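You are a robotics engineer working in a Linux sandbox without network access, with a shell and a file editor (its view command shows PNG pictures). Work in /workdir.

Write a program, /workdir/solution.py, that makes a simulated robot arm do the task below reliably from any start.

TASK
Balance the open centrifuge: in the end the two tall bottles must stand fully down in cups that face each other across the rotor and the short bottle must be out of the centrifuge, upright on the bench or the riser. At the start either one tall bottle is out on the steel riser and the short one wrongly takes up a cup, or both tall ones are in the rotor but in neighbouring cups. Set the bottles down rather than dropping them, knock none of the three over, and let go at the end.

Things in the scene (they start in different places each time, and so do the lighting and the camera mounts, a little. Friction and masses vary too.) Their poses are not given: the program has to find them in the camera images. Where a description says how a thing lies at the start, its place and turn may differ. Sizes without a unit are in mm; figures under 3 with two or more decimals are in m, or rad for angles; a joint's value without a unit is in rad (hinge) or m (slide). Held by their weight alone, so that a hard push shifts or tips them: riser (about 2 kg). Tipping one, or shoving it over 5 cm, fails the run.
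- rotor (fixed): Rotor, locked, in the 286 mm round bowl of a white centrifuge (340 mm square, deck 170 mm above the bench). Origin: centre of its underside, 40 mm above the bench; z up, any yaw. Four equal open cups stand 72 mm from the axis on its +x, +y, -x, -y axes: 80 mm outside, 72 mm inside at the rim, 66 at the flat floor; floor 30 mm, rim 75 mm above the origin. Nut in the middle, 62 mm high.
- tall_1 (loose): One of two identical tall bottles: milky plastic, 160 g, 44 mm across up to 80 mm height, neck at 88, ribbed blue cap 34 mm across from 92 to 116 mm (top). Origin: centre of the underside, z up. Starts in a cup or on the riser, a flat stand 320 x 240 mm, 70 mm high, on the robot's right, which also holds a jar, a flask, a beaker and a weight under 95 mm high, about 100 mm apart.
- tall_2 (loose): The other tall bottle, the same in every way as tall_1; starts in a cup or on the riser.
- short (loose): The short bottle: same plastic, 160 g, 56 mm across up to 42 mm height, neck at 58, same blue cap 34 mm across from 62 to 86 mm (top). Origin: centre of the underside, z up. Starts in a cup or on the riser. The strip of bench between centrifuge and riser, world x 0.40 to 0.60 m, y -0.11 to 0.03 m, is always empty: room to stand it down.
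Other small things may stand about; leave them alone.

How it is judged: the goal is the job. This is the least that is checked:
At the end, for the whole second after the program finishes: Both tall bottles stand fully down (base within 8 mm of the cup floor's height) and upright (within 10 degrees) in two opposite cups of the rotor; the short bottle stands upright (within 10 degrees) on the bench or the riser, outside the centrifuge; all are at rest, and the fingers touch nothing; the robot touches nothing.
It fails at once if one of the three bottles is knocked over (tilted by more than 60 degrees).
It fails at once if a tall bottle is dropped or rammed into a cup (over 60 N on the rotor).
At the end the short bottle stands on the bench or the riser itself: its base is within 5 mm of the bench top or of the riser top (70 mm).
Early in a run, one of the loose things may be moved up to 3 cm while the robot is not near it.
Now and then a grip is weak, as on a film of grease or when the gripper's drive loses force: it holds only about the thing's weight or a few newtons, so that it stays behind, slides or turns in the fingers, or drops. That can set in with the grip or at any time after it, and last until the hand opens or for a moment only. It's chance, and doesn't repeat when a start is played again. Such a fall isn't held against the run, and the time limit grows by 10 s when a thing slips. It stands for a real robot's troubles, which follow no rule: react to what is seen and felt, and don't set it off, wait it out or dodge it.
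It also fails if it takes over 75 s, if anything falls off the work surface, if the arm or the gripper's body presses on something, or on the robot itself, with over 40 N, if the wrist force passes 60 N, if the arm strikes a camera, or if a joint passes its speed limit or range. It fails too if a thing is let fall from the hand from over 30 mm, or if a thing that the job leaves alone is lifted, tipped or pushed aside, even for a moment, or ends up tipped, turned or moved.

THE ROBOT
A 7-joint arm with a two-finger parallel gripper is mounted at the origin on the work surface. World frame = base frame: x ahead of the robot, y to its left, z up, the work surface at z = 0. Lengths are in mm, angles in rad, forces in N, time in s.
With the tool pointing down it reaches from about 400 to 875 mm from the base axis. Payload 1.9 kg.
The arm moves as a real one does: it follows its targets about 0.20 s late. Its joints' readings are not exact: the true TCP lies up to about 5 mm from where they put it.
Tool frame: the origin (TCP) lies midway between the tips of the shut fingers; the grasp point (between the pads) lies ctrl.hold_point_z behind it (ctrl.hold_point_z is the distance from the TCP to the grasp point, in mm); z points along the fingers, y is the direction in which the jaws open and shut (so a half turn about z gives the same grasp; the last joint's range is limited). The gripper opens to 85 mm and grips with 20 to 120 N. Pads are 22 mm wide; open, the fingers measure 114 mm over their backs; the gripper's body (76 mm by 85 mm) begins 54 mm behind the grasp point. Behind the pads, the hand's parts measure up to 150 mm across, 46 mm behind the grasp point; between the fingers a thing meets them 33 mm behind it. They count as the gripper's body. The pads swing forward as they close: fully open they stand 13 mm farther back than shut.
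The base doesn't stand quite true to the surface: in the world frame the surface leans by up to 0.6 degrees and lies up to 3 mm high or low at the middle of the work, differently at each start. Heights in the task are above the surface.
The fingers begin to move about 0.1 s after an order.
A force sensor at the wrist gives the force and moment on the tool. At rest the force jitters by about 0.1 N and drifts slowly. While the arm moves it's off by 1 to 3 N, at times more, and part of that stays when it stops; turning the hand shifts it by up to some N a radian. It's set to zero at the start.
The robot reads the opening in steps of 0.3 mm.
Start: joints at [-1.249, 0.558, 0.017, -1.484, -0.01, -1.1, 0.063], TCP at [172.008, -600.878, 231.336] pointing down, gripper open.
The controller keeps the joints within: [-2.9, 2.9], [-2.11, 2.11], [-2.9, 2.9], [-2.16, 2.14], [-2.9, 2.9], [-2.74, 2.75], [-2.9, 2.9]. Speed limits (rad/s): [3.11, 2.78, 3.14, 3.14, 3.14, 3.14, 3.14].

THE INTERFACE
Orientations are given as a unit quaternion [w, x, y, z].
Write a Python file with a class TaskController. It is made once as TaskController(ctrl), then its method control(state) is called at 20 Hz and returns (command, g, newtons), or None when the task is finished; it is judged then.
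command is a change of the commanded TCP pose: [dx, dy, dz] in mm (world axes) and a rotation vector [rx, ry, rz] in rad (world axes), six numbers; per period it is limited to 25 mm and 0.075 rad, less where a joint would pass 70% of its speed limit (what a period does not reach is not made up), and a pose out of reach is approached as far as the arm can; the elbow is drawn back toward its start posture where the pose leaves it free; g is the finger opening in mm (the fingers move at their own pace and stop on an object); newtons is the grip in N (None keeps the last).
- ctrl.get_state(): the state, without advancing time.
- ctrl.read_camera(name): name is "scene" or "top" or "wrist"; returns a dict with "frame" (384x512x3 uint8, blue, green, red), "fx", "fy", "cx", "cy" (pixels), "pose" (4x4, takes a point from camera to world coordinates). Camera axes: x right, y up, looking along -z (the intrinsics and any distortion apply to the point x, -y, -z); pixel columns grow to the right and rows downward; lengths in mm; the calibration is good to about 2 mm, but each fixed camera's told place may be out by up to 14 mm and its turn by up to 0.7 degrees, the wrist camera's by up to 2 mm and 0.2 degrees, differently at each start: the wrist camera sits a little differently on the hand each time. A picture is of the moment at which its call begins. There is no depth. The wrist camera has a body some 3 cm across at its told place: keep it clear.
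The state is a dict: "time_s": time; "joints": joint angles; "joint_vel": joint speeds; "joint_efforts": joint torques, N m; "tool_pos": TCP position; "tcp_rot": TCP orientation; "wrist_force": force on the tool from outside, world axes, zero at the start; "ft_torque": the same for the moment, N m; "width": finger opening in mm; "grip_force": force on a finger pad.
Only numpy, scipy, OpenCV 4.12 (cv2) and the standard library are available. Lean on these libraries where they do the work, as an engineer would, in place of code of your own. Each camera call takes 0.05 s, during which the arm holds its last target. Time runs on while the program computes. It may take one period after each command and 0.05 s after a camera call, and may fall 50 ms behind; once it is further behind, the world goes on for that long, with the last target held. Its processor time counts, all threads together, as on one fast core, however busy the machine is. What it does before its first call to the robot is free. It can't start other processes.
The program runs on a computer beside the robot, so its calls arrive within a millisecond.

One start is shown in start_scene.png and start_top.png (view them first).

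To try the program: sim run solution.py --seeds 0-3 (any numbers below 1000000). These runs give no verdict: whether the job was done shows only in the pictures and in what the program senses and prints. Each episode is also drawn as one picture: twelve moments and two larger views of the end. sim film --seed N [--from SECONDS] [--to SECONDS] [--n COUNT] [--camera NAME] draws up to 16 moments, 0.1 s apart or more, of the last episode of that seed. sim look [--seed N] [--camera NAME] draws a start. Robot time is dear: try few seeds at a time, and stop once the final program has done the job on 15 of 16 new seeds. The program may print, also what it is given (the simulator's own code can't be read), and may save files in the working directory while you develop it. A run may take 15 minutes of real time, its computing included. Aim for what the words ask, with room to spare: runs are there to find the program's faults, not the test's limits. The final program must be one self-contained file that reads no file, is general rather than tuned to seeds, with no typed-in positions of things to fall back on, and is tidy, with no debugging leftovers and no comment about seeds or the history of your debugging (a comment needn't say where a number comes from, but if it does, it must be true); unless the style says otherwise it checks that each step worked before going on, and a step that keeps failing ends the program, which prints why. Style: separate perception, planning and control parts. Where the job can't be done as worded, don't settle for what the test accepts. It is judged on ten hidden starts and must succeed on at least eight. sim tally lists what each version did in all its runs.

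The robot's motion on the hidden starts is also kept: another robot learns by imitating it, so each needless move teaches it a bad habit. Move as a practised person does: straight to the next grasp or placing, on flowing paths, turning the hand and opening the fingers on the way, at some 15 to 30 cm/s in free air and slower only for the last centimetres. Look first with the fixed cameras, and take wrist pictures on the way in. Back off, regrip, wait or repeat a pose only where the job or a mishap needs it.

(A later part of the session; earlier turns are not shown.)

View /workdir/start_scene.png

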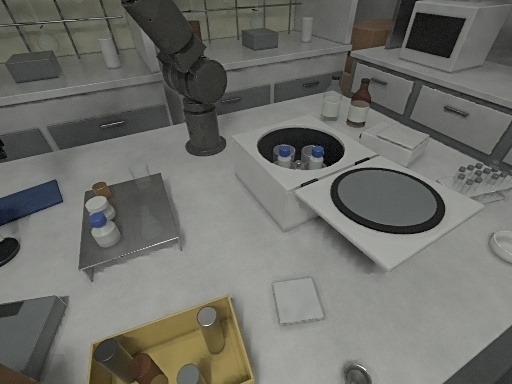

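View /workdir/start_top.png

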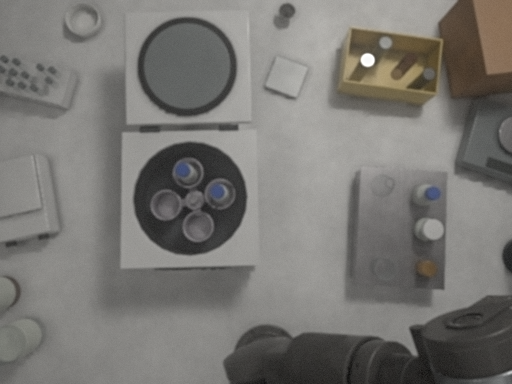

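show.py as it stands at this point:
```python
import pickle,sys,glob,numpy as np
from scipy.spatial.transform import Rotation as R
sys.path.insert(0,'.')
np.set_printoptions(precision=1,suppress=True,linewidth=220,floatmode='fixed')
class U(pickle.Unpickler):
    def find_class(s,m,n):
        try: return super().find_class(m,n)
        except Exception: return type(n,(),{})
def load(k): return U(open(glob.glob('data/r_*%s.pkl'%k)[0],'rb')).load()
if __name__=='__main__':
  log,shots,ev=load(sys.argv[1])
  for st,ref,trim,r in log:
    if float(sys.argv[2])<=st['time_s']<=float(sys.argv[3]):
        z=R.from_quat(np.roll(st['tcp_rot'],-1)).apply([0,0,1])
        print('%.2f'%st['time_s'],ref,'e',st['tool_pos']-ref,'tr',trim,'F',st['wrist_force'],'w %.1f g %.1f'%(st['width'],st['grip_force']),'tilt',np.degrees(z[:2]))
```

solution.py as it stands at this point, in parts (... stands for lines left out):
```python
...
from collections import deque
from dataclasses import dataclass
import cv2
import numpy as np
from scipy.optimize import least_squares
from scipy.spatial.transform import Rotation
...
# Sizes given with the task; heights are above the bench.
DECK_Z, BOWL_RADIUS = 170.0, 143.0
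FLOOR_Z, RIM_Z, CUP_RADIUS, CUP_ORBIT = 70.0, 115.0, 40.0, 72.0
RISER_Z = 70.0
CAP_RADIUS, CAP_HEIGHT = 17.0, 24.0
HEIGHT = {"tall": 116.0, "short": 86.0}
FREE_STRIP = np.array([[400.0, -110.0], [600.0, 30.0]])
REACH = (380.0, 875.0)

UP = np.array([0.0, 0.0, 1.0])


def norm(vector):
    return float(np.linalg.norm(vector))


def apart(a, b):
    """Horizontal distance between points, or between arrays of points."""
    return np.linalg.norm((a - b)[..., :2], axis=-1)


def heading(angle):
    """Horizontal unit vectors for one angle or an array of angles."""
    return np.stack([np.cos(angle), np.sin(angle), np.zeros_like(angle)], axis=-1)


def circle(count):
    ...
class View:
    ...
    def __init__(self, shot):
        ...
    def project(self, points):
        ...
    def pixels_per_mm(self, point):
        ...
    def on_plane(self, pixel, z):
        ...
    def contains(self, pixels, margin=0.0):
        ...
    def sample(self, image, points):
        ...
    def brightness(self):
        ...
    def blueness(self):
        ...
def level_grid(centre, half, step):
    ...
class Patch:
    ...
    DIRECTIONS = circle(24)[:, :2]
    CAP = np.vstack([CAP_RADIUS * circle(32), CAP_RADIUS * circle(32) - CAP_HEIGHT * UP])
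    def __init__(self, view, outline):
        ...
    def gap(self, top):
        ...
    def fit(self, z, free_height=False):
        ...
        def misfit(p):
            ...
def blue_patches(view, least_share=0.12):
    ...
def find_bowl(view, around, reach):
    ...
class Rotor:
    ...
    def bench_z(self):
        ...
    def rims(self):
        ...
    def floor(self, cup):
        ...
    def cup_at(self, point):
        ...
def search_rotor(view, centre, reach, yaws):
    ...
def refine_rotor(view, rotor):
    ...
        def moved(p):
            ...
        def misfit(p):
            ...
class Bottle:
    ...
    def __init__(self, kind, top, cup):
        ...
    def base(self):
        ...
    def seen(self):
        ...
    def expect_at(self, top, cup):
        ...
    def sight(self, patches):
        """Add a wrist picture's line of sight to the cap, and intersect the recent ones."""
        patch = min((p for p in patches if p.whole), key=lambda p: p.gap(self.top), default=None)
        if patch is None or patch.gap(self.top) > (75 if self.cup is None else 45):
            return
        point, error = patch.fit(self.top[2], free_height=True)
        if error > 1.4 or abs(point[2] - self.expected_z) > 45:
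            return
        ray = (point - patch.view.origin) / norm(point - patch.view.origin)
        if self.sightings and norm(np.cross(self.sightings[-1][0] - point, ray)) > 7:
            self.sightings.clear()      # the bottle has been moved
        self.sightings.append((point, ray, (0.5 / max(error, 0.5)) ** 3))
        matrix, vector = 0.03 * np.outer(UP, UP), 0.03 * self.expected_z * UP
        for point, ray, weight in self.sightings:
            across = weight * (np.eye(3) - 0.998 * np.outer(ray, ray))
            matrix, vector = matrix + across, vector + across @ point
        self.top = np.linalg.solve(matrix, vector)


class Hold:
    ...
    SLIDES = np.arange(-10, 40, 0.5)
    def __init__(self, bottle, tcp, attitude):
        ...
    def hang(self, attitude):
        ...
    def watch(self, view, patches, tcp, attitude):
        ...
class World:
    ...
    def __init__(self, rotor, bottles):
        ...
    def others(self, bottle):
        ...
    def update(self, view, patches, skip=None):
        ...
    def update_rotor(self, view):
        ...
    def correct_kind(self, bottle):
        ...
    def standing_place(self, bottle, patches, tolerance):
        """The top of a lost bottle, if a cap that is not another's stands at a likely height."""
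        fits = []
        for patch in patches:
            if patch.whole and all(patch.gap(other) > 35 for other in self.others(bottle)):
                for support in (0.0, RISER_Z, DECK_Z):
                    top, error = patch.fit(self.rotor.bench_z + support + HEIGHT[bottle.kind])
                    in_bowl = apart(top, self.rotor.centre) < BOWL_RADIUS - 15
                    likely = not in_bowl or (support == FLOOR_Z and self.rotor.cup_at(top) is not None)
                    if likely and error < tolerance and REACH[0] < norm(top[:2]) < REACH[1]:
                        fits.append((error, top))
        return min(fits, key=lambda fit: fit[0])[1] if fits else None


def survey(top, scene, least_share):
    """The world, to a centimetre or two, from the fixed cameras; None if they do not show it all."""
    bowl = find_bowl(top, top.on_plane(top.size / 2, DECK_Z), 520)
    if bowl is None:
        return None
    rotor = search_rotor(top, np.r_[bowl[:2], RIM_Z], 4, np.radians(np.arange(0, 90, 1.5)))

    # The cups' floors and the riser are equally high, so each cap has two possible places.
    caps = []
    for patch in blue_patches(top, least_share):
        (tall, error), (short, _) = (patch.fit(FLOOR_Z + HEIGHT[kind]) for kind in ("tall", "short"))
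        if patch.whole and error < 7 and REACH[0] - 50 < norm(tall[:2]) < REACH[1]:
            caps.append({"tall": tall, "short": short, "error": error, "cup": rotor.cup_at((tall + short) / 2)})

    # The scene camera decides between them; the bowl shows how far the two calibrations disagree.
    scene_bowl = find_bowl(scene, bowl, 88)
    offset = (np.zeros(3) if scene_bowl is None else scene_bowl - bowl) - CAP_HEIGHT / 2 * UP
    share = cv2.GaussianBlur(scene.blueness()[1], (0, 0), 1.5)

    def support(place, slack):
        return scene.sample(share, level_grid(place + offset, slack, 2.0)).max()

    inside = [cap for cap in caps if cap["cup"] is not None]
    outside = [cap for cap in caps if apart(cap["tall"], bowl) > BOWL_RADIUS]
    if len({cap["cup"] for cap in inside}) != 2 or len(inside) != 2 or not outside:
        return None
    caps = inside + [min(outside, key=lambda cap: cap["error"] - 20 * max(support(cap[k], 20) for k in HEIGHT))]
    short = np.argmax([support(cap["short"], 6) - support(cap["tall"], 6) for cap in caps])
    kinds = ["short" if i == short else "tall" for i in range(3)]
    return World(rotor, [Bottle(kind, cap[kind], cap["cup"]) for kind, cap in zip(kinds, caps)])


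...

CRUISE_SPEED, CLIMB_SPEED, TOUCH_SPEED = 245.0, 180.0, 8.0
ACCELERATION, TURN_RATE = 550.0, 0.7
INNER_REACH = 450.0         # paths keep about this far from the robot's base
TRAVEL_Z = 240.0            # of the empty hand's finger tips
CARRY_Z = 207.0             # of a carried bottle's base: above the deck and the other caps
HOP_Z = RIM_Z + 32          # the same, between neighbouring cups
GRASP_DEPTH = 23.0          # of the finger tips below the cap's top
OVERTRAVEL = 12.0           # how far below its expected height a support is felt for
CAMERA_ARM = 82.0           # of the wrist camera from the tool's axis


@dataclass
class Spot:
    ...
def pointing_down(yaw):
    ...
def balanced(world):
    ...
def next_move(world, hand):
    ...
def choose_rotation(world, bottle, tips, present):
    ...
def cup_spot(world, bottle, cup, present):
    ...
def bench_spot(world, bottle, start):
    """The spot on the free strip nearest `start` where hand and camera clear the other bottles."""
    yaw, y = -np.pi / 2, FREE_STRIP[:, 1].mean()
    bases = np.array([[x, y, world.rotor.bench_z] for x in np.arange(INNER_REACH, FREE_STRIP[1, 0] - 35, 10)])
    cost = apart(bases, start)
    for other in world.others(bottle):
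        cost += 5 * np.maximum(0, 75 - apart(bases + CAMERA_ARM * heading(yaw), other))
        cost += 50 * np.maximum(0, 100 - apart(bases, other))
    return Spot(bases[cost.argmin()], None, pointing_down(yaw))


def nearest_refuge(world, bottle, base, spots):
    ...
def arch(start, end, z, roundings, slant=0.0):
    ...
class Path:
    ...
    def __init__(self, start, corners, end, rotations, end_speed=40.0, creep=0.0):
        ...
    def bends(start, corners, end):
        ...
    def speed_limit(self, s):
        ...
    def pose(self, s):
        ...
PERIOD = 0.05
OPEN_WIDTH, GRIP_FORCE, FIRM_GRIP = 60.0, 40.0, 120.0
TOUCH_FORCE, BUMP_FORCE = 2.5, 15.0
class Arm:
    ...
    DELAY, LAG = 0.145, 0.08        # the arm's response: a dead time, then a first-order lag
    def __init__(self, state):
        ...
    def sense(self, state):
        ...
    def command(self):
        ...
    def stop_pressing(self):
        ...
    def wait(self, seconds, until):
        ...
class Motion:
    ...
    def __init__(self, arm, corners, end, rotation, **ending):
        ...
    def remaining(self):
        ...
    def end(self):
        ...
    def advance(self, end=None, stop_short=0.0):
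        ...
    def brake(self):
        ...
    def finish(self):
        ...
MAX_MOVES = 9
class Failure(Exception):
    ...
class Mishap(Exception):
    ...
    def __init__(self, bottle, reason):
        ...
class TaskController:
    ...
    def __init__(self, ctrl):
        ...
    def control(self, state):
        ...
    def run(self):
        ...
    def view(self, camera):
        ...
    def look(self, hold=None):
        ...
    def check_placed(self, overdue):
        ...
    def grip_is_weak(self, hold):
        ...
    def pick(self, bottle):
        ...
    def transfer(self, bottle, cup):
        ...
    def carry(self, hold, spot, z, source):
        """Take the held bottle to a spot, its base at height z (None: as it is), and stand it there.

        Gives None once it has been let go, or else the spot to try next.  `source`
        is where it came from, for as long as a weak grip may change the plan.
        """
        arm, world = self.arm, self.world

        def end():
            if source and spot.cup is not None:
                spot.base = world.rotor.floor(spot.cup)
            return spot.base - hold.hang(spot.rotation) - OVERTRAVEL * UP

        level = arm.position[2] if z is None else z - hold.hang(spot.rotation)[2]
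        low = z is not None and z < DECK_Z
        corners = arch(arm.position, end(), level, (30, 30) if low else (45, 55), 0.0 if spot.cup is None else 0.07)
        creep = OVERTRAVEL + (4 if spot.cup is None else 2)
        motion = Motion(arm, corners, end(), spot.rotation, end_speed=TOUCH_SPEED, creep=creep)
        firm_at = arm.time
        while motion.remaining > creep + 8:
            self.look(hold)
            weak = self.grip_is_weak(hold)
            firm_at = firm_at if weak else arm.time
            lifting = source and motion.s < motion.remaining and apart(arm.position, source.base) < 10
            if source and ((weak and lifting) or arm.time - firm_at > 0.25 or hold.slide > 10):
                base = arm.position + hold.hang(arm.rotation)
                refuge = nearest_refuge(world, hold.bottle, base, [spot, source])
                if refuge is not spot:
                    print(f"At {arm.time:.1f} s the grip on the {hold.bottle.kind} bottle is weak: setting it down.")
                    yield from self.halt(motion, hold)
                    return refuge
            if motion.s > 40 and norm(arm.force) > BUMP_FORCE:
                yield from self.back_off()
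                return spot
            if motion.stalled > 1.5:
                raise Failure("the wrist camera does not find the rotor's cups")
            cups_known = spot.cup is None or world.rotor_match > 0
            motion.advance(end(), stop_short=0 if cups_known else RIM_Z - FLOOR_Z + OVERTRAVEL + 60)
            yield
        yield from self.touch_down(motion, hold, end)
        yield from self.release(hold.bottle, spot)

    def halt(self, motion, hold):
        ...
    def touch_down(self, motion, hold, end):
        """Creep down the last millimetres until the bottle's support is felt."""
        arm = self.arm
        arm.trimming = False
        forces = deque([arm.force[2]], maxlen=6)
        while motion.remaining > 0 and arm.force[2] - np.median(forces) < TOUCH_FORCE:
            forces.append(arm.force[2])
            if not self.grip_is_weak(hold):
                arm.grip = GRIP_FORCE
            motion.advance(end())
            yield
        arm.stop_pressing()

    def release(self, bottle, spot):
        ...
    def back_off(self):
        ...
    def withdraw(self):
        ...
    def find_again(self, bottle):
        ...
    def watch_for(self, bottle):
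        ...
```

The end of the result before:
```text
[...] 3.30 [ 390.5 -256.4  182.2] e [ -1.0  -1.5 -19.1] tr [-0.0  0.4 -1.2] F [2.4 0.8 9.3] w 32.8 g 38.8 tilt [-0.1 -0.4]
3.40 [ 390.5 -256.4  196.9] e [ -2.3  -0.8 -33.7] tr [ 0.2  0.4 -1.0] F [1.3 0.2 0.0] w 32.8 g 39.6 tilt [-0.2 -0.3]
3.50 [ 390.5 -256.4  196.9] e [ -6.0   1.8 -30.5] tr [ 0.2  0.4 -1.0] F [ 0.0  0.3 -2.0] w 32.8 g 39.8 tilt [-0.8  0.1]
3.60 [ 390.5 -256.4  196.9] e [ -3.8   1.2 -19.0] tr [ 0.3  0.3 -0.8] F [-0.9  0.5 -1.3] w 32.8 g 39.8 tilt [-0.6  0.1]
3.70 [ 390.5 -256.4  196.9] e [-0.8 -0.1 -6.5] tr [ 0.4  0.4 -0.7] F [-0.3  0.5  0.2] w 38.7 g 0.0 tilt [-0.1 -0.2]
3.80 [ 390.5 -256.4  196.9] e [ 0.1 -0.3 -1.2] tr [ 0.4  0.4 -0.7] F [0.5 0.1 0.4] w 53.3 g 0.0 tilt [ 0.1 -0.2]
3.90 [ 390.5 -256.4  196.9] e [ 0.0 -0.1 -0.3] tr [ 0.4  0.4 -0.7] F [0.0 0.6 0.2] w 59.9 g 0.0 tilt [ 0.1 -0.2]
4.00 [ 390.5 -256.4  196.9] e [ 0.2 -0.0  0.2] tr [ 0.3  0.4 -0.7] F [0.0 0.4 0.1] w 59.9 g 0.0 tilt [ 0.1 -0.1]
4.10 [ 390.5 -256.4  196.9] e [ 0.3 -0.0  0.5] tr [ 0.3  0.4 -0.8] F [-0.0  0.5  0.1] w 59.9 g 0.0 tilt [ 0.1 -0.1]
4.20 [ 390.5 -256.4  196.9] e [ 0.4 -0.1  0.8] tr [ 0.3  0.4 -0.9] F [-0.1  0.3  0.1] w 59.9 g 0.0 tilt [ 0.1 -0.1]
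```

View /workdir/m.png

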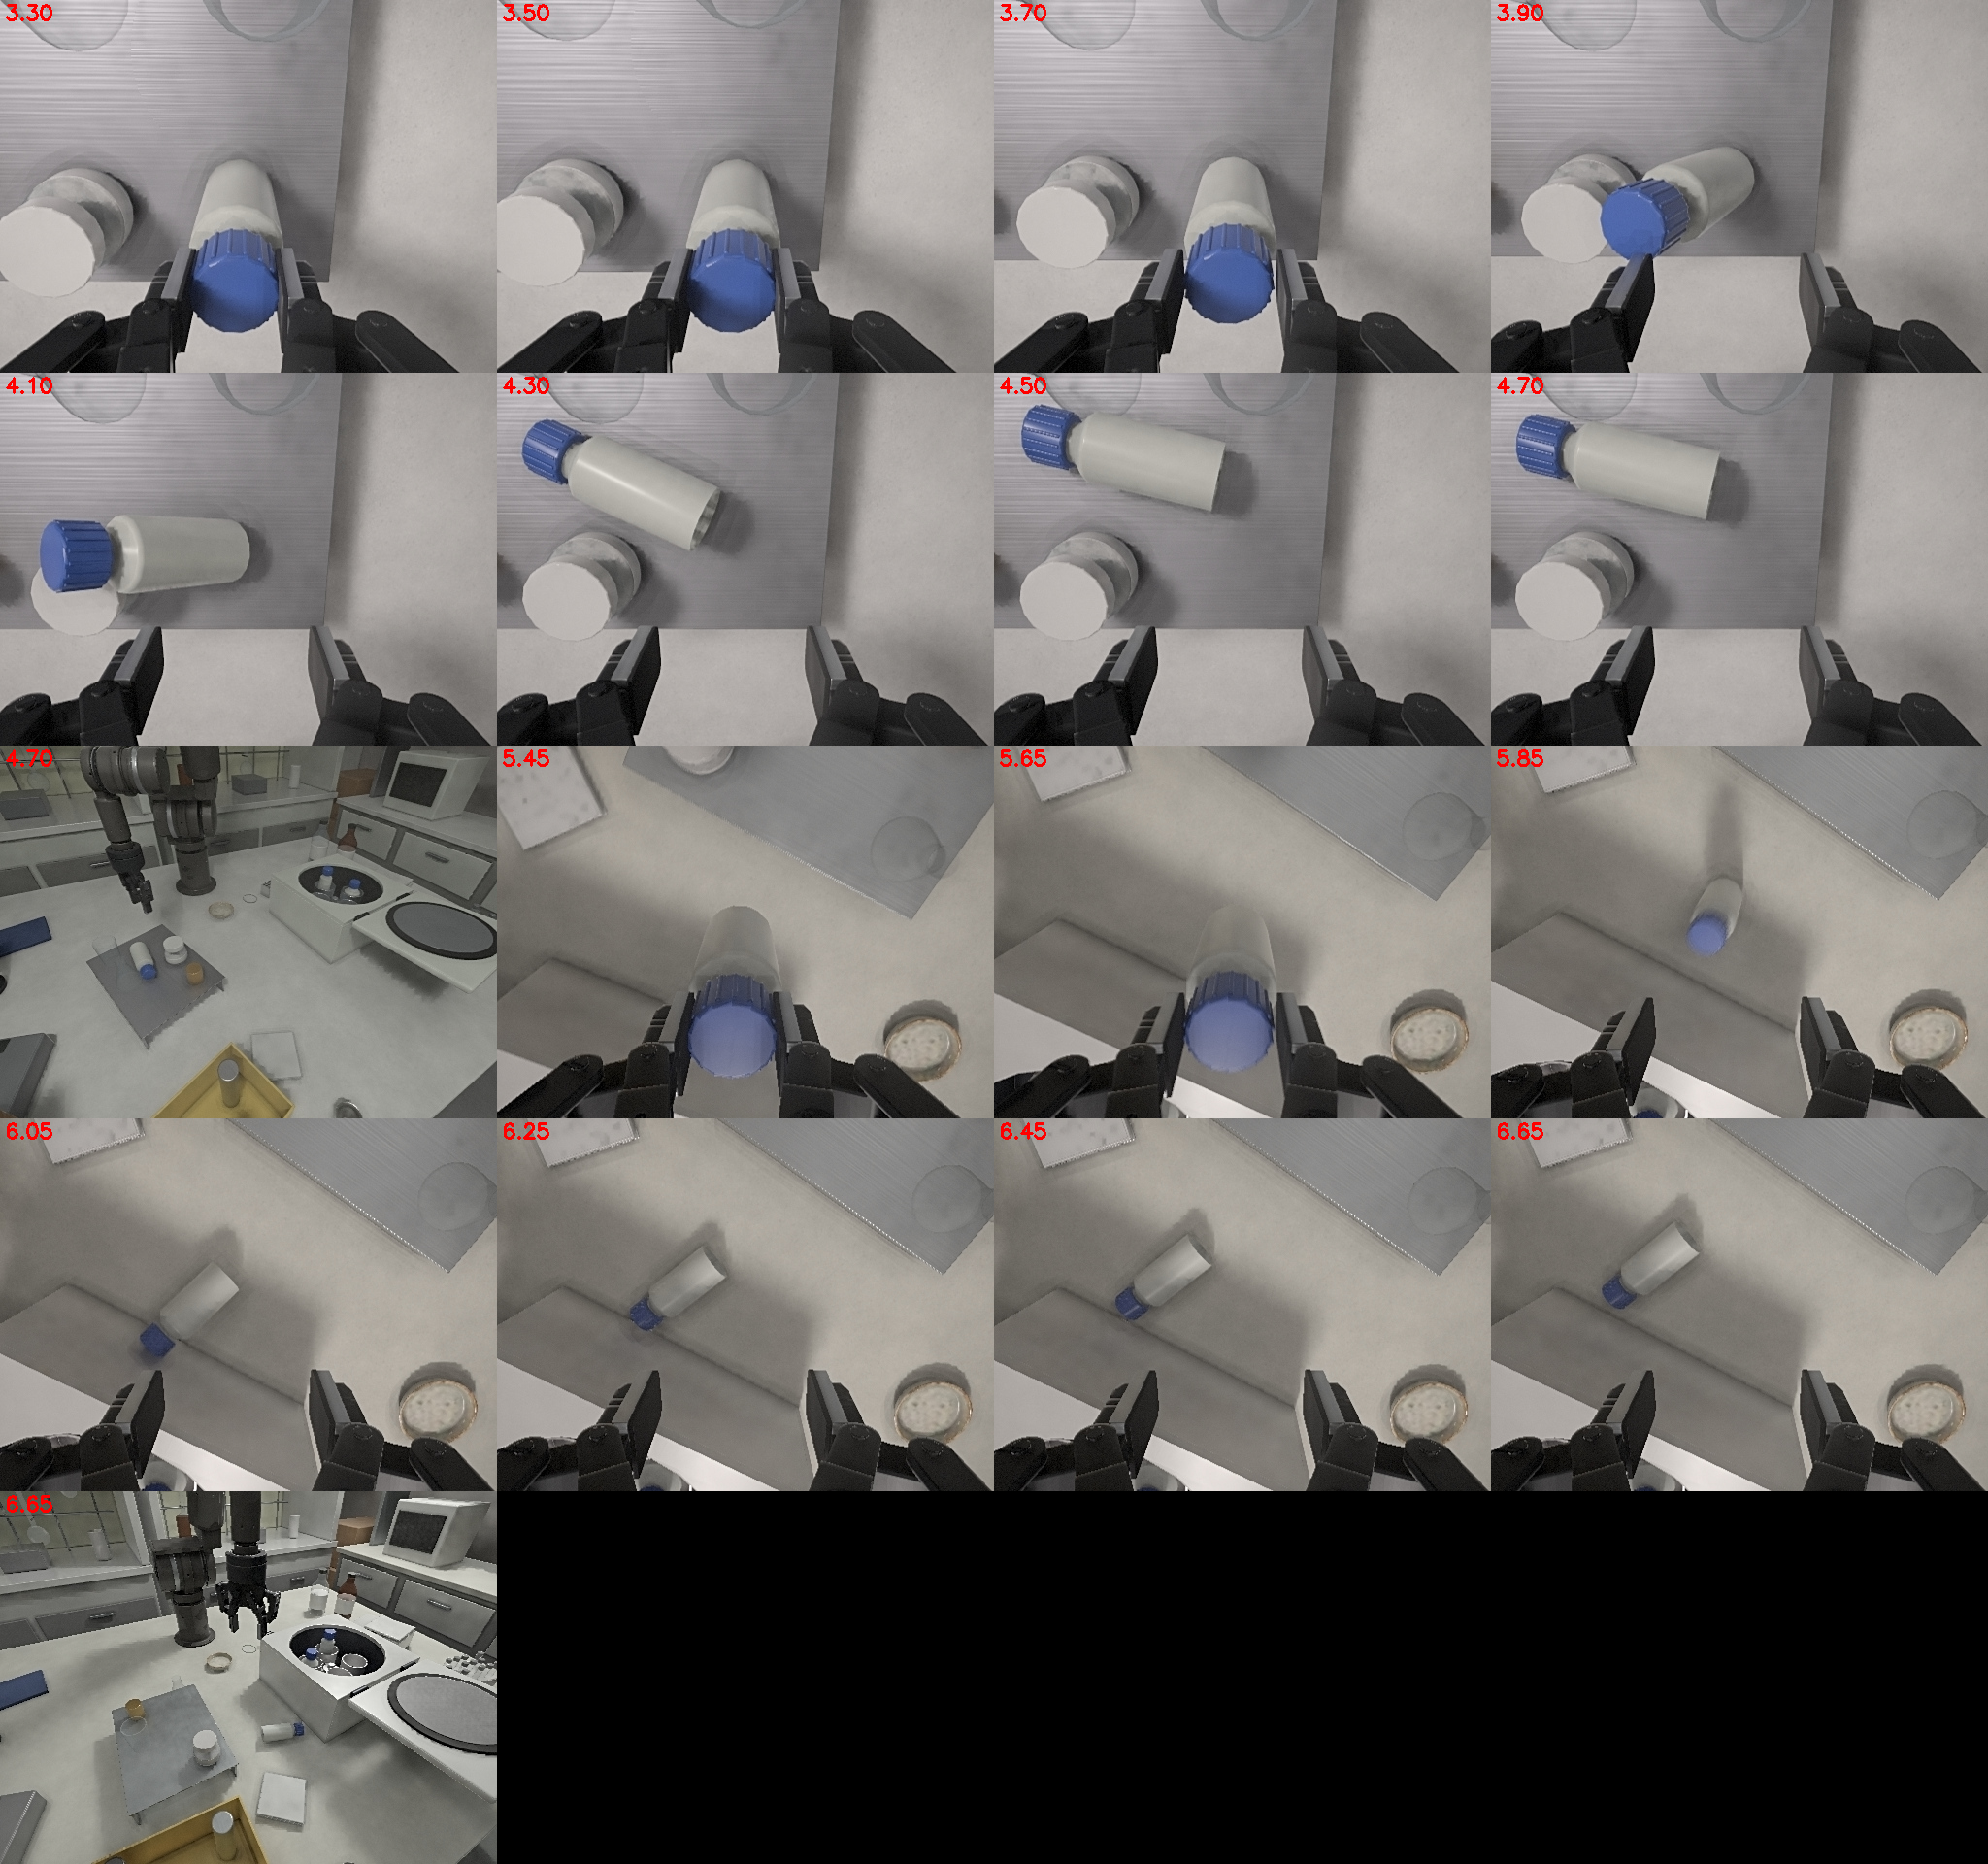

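```bash
cd /workdir; python3 - <<'E'
s=open('solution.py').read()
def rep(a,b):
    global s
    assert s.count(a)==1,a
    s=s.replace(a,b)
rep("GRASP_DEPTH = 23.0 ","GRASP_DEPTH = 26.0 ")
rep("""            if not self.grip_is_weak(hold):
                arm.grip = GRIP_FORCE
""","""            if self.grip_is_weak(hold):
                self.look(hold)     # a weak grip slides rather than presses, so the touch has to be seen
                if arm.tcp[2] < end()[2] + OVERTRAVEL + 0.5:
                    break
            else:
                arm.grip = GRIP_FORCE
""")
open('solution.py','w').write(s)
E
sed -i 's/+23\*UP/+GRASP_DEPTH*UP/' wrap.py
cat > fA.py <<'E'

def FAULT(s,st):
    t=s.t
    if t.hold is not None and getattr(s,'f',0)==0 and st['tool_pos'][1]>-130 : s.f=1
    if getattr(s,'f',0)==1:
        if st['width']>40: s.f=2
        else: st=dict(st,grip_force=10.)
    return st
E
cat > fB.py <<'E'

_sv=survey
def survey(*a):
    w=_sv(*a);b=w.bottles
    b[0].kind,b[1].kind=b[1].kind,b[0].kind
    for x in b[:2]: x.expect_at(np.r_[x.top[:2],70+HEIGHT[x.kind]],x.cup)
    return w
def FAULT(s,st):
    t=s.t
    if t.hold is not None and t.n==1: st=dict(st,width=10. if st['tool_pos'][2]>185 else 33,grip_force=40)
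    return st
def OUT(s,r):
    return (r[0],60,r[2]) if s.t.hold is not None and s.t.n==1 else r
E
for x in A:7 B:14; do cat solution.py f${x%:*}.py wrap.py > dev${x%:*}.py; sim run dev${x%:*}.py --seeds ${x#*:} | awk '!/  weak/ || (n++%8==0)'; done
```

```text
seed 7: ran (24.01 s, 0.16 s of it while the program computed)
  peaks (forces smoothed over 0.04 s; joint_speed as a share of its limit): {'wrist_N': 21.7, 'joint_speed': 0.17}
  printed:
    0.00 pick tall [ 415.3 -418.1  186. ] None
    2.65  gripped True [-0.1 -1.   1.4] top [ 411.1 -416.4  182.9] n 8 wt 0.82 q7 0.6
    5.05   weak -1.0 [ 489.  -129.2  300.4] 32.8 10.0
    At 5.3 s the grip on the tall bottle is weak: setting it down.
    5.80   weak -1.0 [516.3 -19.2 298.3] 30.7 10.0
    6.60   weak -1.5 [513.2 -46.9 214.6] 30.7 10.0
    7.40   weak 0.0 [511.1 -43.3 108.5] 30.7 10.0
    8.20   weak 0.0 [510.4 -41.6  93. ] 30.7 10.0
    8.30  touch [ 0.4 -1.   1. ] [-2.1  0.7 18.4] slide 0.0
    8.50 pick tall [510. -40. 116.] None
    9.05  gripped True [-2.9 -0.5 -1.1] top [511.  -40.  115.6] n 2 wt 1.00 q7 1.5
    12.45  rim [ 3.4  2.6 42.3] match 0.52
    13.80  touch [ 1.2 -1.7 -1.5] [ 0.4  0.4 10.5] slide 1.5
    14.00 pick short [501.1 319.3 157.6] 2
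    16.35  gripped True [ 1.1 -0.3  1.1] top [502.1 318.8 158.4] n 7 wt 0.88 q7 1.9
    21.50  touch [ 0.4  0.5 -2.2] [-0.5  1.2  5. ] slide -1.0
    22.55 end [('tall', 1, array([ 0.2,  2.3, -0. ])), ('short', None, array([501.4, -41.4,   2.3])), ('tall', 3, array([ 3.8, -0.8, -0.5]))]
    cpu max 0.024 q4min -1.94 file 632382892
seed 7 drawn, picture: /workdir/pics/film_43_7.png
1 run
seed 14: ran (27.89 s, 0.19 s of it while the program computed)
  peaks (forces smoothed over 0.04 s; joint_speed as a share of its limit): {'wrist_N': 25.92, 'joint_speed': 0.25}
  printed:
    0.00 pick tall [ 393.2 -247.7  186. ] None
    3.15  gripped True [-0.7 -1.6  0.9] top [ 390.4 -256.5  185.4] n 5 wt 0.86 q7 0.8
    3.45   weak 4.5 [ 385.6 -254.5  161. ] 33.0 40.0
    At 3.6 s the grip on the tall bottle is weak: setting it down.
    At 3.8 s the tall bottle slipped out of the fingers.
    3.95 pick tall [ 390.  -256.7  186. ] None
    5.05  gripped True [ 0.2 -0.1  0.6] top [ 389.8 -256.6  185.4] n 5 wt 1.00 q7 0.8
    9.15  rim [ 2.7  3.  46.6] match 0.56
    10.10  touch [-0.5 -2.9  0.9] [-1.4 -0.7 19.9] slide 0.0
    10.30 pick short [408.1 388.5 152.5] 1
    11.95  gripped False [ 1.9  8.9 35.5] top [408.2 392.  182.6] n 0 wt 0.00 q7 2.5
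    11.95 pick short [489.2 453.6 152.9] 0
    14.25  gripped True [ 1.7 -1.3  0.8] top [490.7 450.5 155.1] n 8 wt 0.82 q7 2.4
    19.00  touch [-0.6  0.6  6.3] [-0.3  0.8  2.1] slide -1.5
    19.20 pick tall [472.1 304.4 184.9] 2
    22.85  gripped True [-0.2  1.6  0.6] top [472.4 304.2 184.7] n 5 wt 1.00 q7 2.2
    24.45  rim [-3.9 -1.8 42.7] match 0.83
    25.35  touch [-1.2 -0.9  1.7] [-2.7  1.5 12.9] slide 0.0
    26.40 end [('short', None, array([489.3, -37.7,  -0.4])), ('tall', 1, array([-2.8,  0.2,  0.8])), ('tall', 3, array([-1.1,  0.7,  0.6]))]
    cpu max 0.025 q4min -2.00 file 560772075
seed 14 drawn, picture: /workdir/pics/film_44_14.png
1 run
```

```bash
cd /workdir; python3 show.py 560772075 18.6 19.4
```

View /workdir/pics/film_44_14.png

```text
18.65 [490.0 -41.2  64.4] e [-0.6 -0.6 11.6] tr [-0.8  1.2 -1.5] F [-0.2  0.4 -1.4] w 32.8 g 33.9 tilt [ 0.0 -0.2]
18.70 [490.0 -41.2  63.4] e [-0.7 -0.2  9.7] tr [-0.8  1.2 -1.5] F [-0.0 -0.3 -1.1] w 32.8 g 33.9 tilt [ 0.0 -0.1]
18.75 [490.0 -41.2  62.6] e [-0.6 -0.0  8.0] tr [-0.8  1.2 -1.5] F [ 0.3  0.1 -0.9] w 32.8 g 33.9 tilt [ 0.0 -0.1]
18.80 [490.0 -41.2  61.9] e [-0.6  0.2  6.4] tr [-0.8  1.2 -1.5] F [-0.1  0.3 -1.3] w 32.8 g 33.9 tilt [ 0.0 -0.1]
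18.85 [490.0 -41.2  61.2] e [-0.7  0.4  5.1] tr [-0.8  1.2 -1.5] F [-0.0  0.4 -1.3] w 32.8 g 33.9 tilt [ 0.0 -0.1]
18.90 [490.0 -41.2  60.7] e [-0.7  0.5  4.1] tr [-0.8  1.2 -1.5] F [ 0.2 -0.3 -1.7] w 32.8 g 33.9 tilt [ 0.0 -0.1]
18.95 [490.0 -41.2  60.3] e [-0.7  0.6  3.2] tr [-0.8  1.2 -1.5] F [ 0.1 -0.0 -1.5] w 32.8 g 33.9 tilt [ 0.0 -0.1]
19.00 [490.0 -41.2  63.1] e [-0.6  0.7 -0.5] tr [-0.8  1.2 -1.5] F [-0.3  0.8  2.1] w 32.8 g 34.1 tilt [ 0.0 -0.1]
19.05 [490.0 -41.2  63.1] e [-0.5  0.8 -1.2] tr [-0.8  1.2 -1.5] F [-0.4  0.8  3.0] w 32.8 g 33.9 tilt [ 0.0 -0.1]
19.10 [490.0 -41.2  63.1] e [-0.7  0.8 -1.8] tr [-0.8  1.2 -1.5] F [-0.5  0.4  3.2] w 32.8 g 33.9 tilt [ 0.0 -0.1]
19.15 [490.0 -41.2  63.1] e [-0.7  0.8 -1.9] tr [-0.8  1.2 -1.5] F [-0.2  0.0  0.2] w 38.7 g 0.0 tilt [ 0.0 -0.1]
19.20 [490.0 -41.2  66.4] e [-0.7  0.7 -5.1] tr [-0.8  1.1 -1.5] F [-0.0 -0.1  0.1] w 46.2 g 0.0 tilt [ 0.0 -0.1]
19.30 [490.0 -41.2  73.2] e [ -0.7   0.8 -12.0] tr [-0.7  1.1 -1.3] F [0.2 0.1 0.0] w 59.6 g 0.0 tilt [-0.0 -0.1]
19.40 [490.0 -41.2  77.8] e [ -0.8   0.7 -16.6] tr [-0.7  1.0 -1.2] F [0.5 0.0 0.0] w 59.9 g 0.0 tilt [-0.0 -0.1]
```

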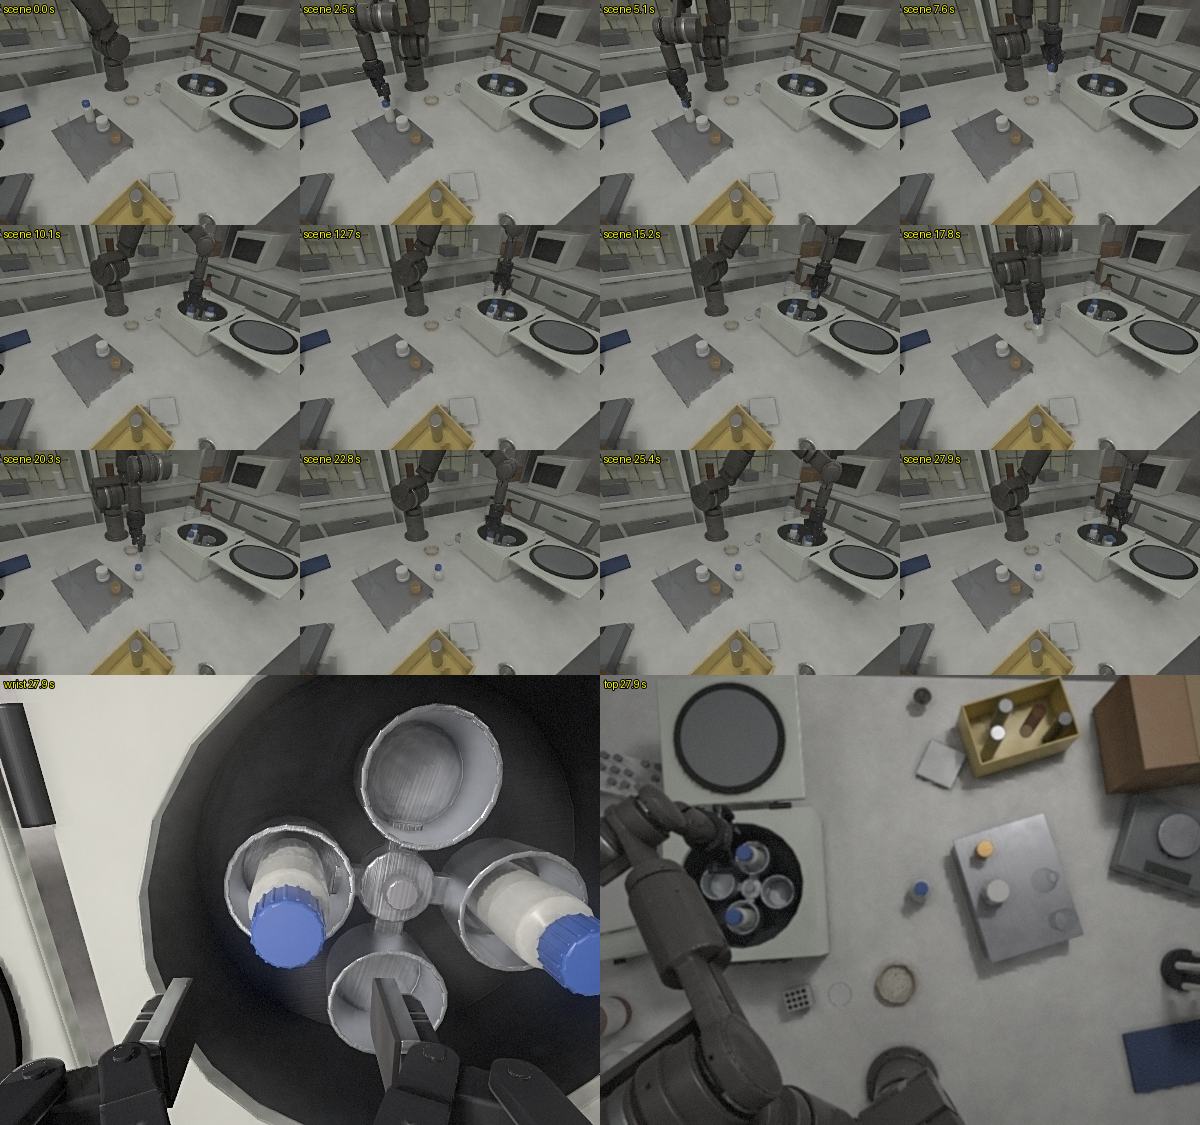

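```bash
cd /workdir; cat > t6.py <<'E'
from show import *
P=[];Q=[]
for f in glob.glob('data/r_*'):
    for l in U(open(f,'rb')).load()[0]: P.append(l[0]['tool_pos']);Q.append(l[0]['joints'])
P=np.array(P);Q=np.array(Q);r=np.hypot(P[:,0],P[:,1]);z=P[:,2]
X=lambda r,z:np.c_[r*r,z*z,z,np.ones_like(r)]
c=np.linalg.lstsq(X(r,z),np.cos(Q[:,3]),rcond=None)[0];print(np.abs(X(r,z)@c-np.cos(Q[:,3])).max())
np.set_printoptions(precision=2)
for zz in(60,130,165,240,300):
    rr=np.array([370,390,400,420,450.]);print(zz,-np.arccos(X(rr,rr*0+zz)@c))
print(Q.min(0),Q.max(0))
E
python3 t6.py
python3 - <<'E'
s=open('/workdir/solution.py').read()
def rep(a,b):
    global s
    assert s.count(a)==1,a
    s=s.replace(a,b)
rep("""        if error > 1.4 or abs(point[2] - self.expected_z) > 45:
            return
""","""        if error > 1.4 or abs(point[2] - self.expected_z) > 45:
            if self.cup is None and not self.sightings and patch.gap(self.top) > 20:
                # Half hidden by a finger, and off its place: heading for it brings it into view.
                self.top[:2] = patch.view.on_plane(patch.middle, self.top[2] - CAP_HEIGHT / 2)[:2]
            return
""")
rep("""    bases = np.array([[x, y, world.rotor.bench_z] for x in""","""    z = world.rotor.bench_z / 2     # the bench leans, so its height at the rotor counts only in part
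    bases = np.array([[x, y, z] for x in""")
rep("(4 if spot.cup is None else 2)","(4.5 if spot.cup is None else 2)")
rep("""            if source and ((weak and lifting) or arm.time - firm_at > 0.25 or hold.slide > 10):
""","""            giving = weak or hold.slide > 5 if lifting else arm.time - firm_at > 0.25 or hold.slide > 10
            if source and giving:
""")
rep("giving = weak or hold.slide > 5 if lifting else arm.time - firm_at > 0.25 or hold.slide > 10","giving = (weak or hold.slide > 5) if lifting else (arm.time - firm_at > 0.25 or hold.slide > 10)")
open('/workdir/solution.py','w').write(s)
E
for x in 9:38,0 10:-40,15; do cat > fD.py <<E

_sv=survey
def survey(*a):
    w=_sv(*a);b=w.bottles[2];b.expect_at(b.top+[${x#*:},0],None);return w
def OUT(s,r): return None if s.t.n else r
E
cat solution.py fD.py wrap.py > devD.py; sim run devD.py --seeds ${x%:*}; done
```

```text
0.07174142875938777
60 [-2.24 -2.20 -2.18 -2.13 -2.06]
130 [-2.22 -2.18 -2.16 -2.11 -2.04]
165 [-2.20 -2.15 -2.13 -2.09 -2.02]
240 [-2.11 -2.07 -2.05 -2.00 -1.94]
300 [-2.01 -1.97 -1.95 -1.91 -1.85]
[-1.25  0.14 -0.22 -2.06 -0.18 -1.38  0.06] [ 0.80  0.82  0.33 -1.09  0.19 -0.51  2.46]
seed 9: ran (5.2 s)
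  peaks (forces smoothed over 0.04 s; joint_speed as a share of its limit): {'wrist_N': 14.07, 'joint_speed': 0.16}
  printed:
    0.00 pick tall [ 601.1 -177.5  186. ] None
    3.85  gripped True [ 0.1 -1.9  1.8] top [ 546.5 -183.   183.7] n 5 wt 0.82 q7 1.1
seed 9 drawn, picture: /workdir/pics/film_45_9.png
1 run
seed 10: ran (4.85 s)
  peaks (forces smoothed over 0.04 s; joint_speed as a share of its limit): {'wrist_N': 14.29, 'joint_speed': 0.17}
  printed:
    0.00 pick tall [ 417.3 -212.4  186. ] None
    3.50  gripped True [-0.2 -1.2  1.1] top [ 457.2 -227.5  185. ] n 8 wt 1.00 q7 0.9
seed 10 drawn, picture: /workdir/pics/film_46_10.png
1 run
```

```bash
cd /workdir; python3 - <<'E'
s=open('/workdir/solution.py').read()
def rep(a,b):
    global s
    assert s.count(a)==1,a
    s=s.replace(a,b)
rep("REACH = (380.0, 875.0)","REACH = (400.0, 875.0)")
rep("REACH[0] < norm(top[:2]) < REACH[1]","within_reach(top, 20)")
rep("REACH[0] - 50 < norm(tall[:2]) < REACH[1]","within_reach(tall, 60)")
rep("def heading(angle):","def within_reach(point, slack):\n    return REACH[0] - slack < norm(point[:2]) < REACH[1]\n\n\ndef heading(angle):")
rep("        firm_at = arm.time\n","        start, firm_at = arm.tcp, arm.time\n")
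rep("motion.s > 40 and norm(arm.force)","norm(arm.tcp - start) > 10 and norm(arm.force)")
rep("""until the bottle's support is felt.""","""until the bottle meets its support.""")
open('/workdir/solution.py','w').write(s)
E
python3 -m pyflakes solution.py 2>&1 | head -3; awk 'length>120' solution.py; sim run solution.py --seeds 2000-2007
cat > ends.py <<'E'
import sys,glob,cv2,numpy as np
o=[]
for s in range(int(sys.argv[1]),int(sys.argv[2])+1):
    f=sorted(glob.glob('pics/film_*_%d.png'%s),key=lambda f:int(f.split('_')[1]))[-1];im=cv2.imread(f)
    r=np.hstack([cv2.resize(im[450:675,900:],(450,338)),cv2.resize(im[675:],(900,338))]);r=cv2.resize(r,None,fx=.75,fy=.75,interpolation=cv2.INTER_AREA);cv2.putText(r,str(s),(5,40),0,.8,(0,0,255),2);o.append(r)
cv2.imwrite('m.png',np.vstack([np.hstack(o[i:i+2]) for i in range(0,len(o),2)]))
E
python3 ends.py 2000 2007
```

View /workdir/m.png

```text
seed 2000: ran (10.1 s)
  peaks (forces smoothed over 0.04 s; joint_speed as a share of its limit): {'wrist_N': 25.37, 'joint_speed': 0.18}
seed 2001: ran (10.0 s)
  peaks (forces smoothed over 0.04 s; joint_speed as a share of its limit): {'wrist_N': 17.39, 'joint_speed': 0.18}
seed 2002: ran (17.2 s)
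  peaks (forces smoothed over 0.04 s; joint_speed as a share of its limit): {'wrist_N': 28.87, 'joint_speed': 0.27}
seed 2003: ran (18.65 s)
  peaks (forces smoothed over 0.04 s; joint_speed as a share of its limit): {'wrist_N': 24.27, 'joint_speed': 0.17}
seed 2004: ran (10.45 s, 0.05 s of it while the program computed)
  peaks (forces smoothed over 0.04 s; joint_speed as a share of its limit): {'wrist_N': 11.87, 'joint_speed': 0.17}
seed 2005: ran (17.5 s)
  peaks (forces smoothed over 0.04 s; joint_speed as a share of its limit): {'wrist_N': 29.71, 'joint_speed': 0.19}
seed 2006: ran (10.3 s)
  peaks (forces smoothed over 0.04 s; joint_speed as a share of its limit): {'wrist_N': 16.73, 'joint_speed': 0.18}
seed 2007: ran (12.55 s)
  peaks (forces smoothed over 0.04 s; joint_speed as a share of its limit): {'wrist_N': 29.3, 'joint_speed': 0.17}
  printed:
    At 5.2 s the grip on the tall bottle is weak: setting it down.
seed 2000 drawn, picture: /workdir/pics/film_54_2000.png
seed 2001 drawn, picture: /workdir/pics/film_54_2001.png
seed 2002 drawn, picture: /workdir/pics/film_54_2002.png
seed 2003 drawn, picture: /workdir/pics/film_54_2003.png
seed 2004 drawn, picture: /workdir/pics/film_54_2004.png
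seed 2005 drawn, picture: /workdir/pics/film_54_2005.png
seed 2006 drawn, picture: /workdir/pics/film_54_2006.png
seed 2007 drawn, picture: /workdir/pics/film_54_2007.png
8 run
```

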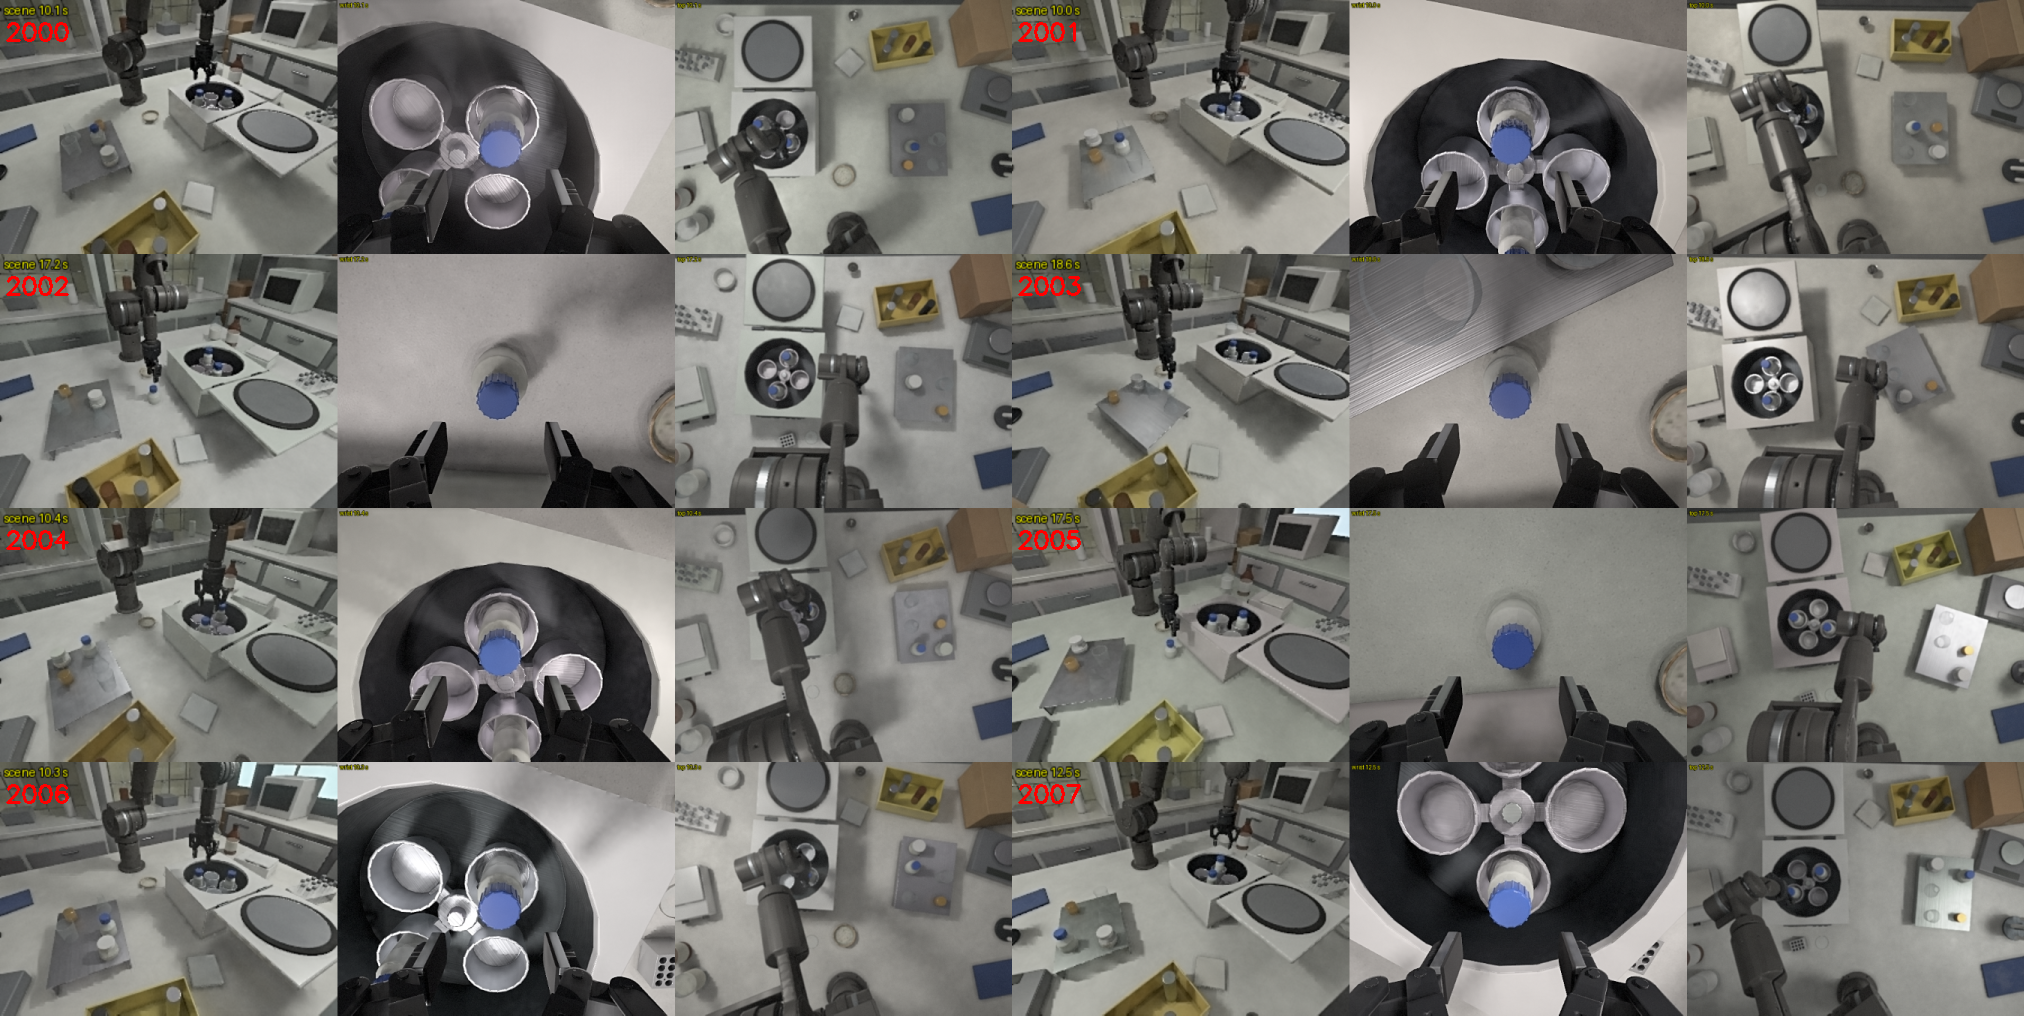

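```bash
cd /workdir; sim run solution.py --seeds 2008-2015 | grep -v drawn; python3 ends.py 2008 2015
```

View /workdir/m.png

```text
seed 2008: ran (18.4 s)
  peaks (forces smoothed over 0.04 s; joint_speed as a share of its limit): {'wrist_N': 24.91, 'joint_speed': 0.16}
seed 2009: ran (17.95 s)
  peaks (forces smoothed over 0.04 s; joint_speed as a share of its limit): {'wrist_N': 36.17, 'joint_speed': 0.19}
seed 2010: ran (17.95 s)
  peaks (forces smoothed over 0.04 s; joint_speed as a share of its limit): {'wrist_N': 29.16, 'joint_speed': 0.17}
seed 2011: ran (18.1 s)
  peaks (forces smoothed over 0.04 s; joint_speed as a share of its limit): {'wrist_N': 14.17, 'joint_speed': 0.18}
seed 2012: stopped at 12.17 s: the force at the wrist passed 60 N (12.17 s)
  peaks (forces smoothed over 0.04 s; joint_speed as a share of its limit): {'wrist_N': 60.12, 'joint_speed': 0.28}
seed 2013: ran (10.6 s)
  peaks (forces smoothed over 0.04 s; joint_speed as a share of its limit): {'wrist_N': 11.81, 'joint_speed': 0.2}
seed 2014: ran (18.45 s)
  peaks (forces smoothed over 0.04 s; joint_speed as a share of its limit): {'wrist_N': 29.78, 'joint_speed': 0.19}
seed 2015: ran (17.5 s)
  peaks (forces smoothed over 0.04 s; joint_speed as a share of its limit): {'wrist_N': 33.7, 'joint_speed': 0.19}
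8 run
```

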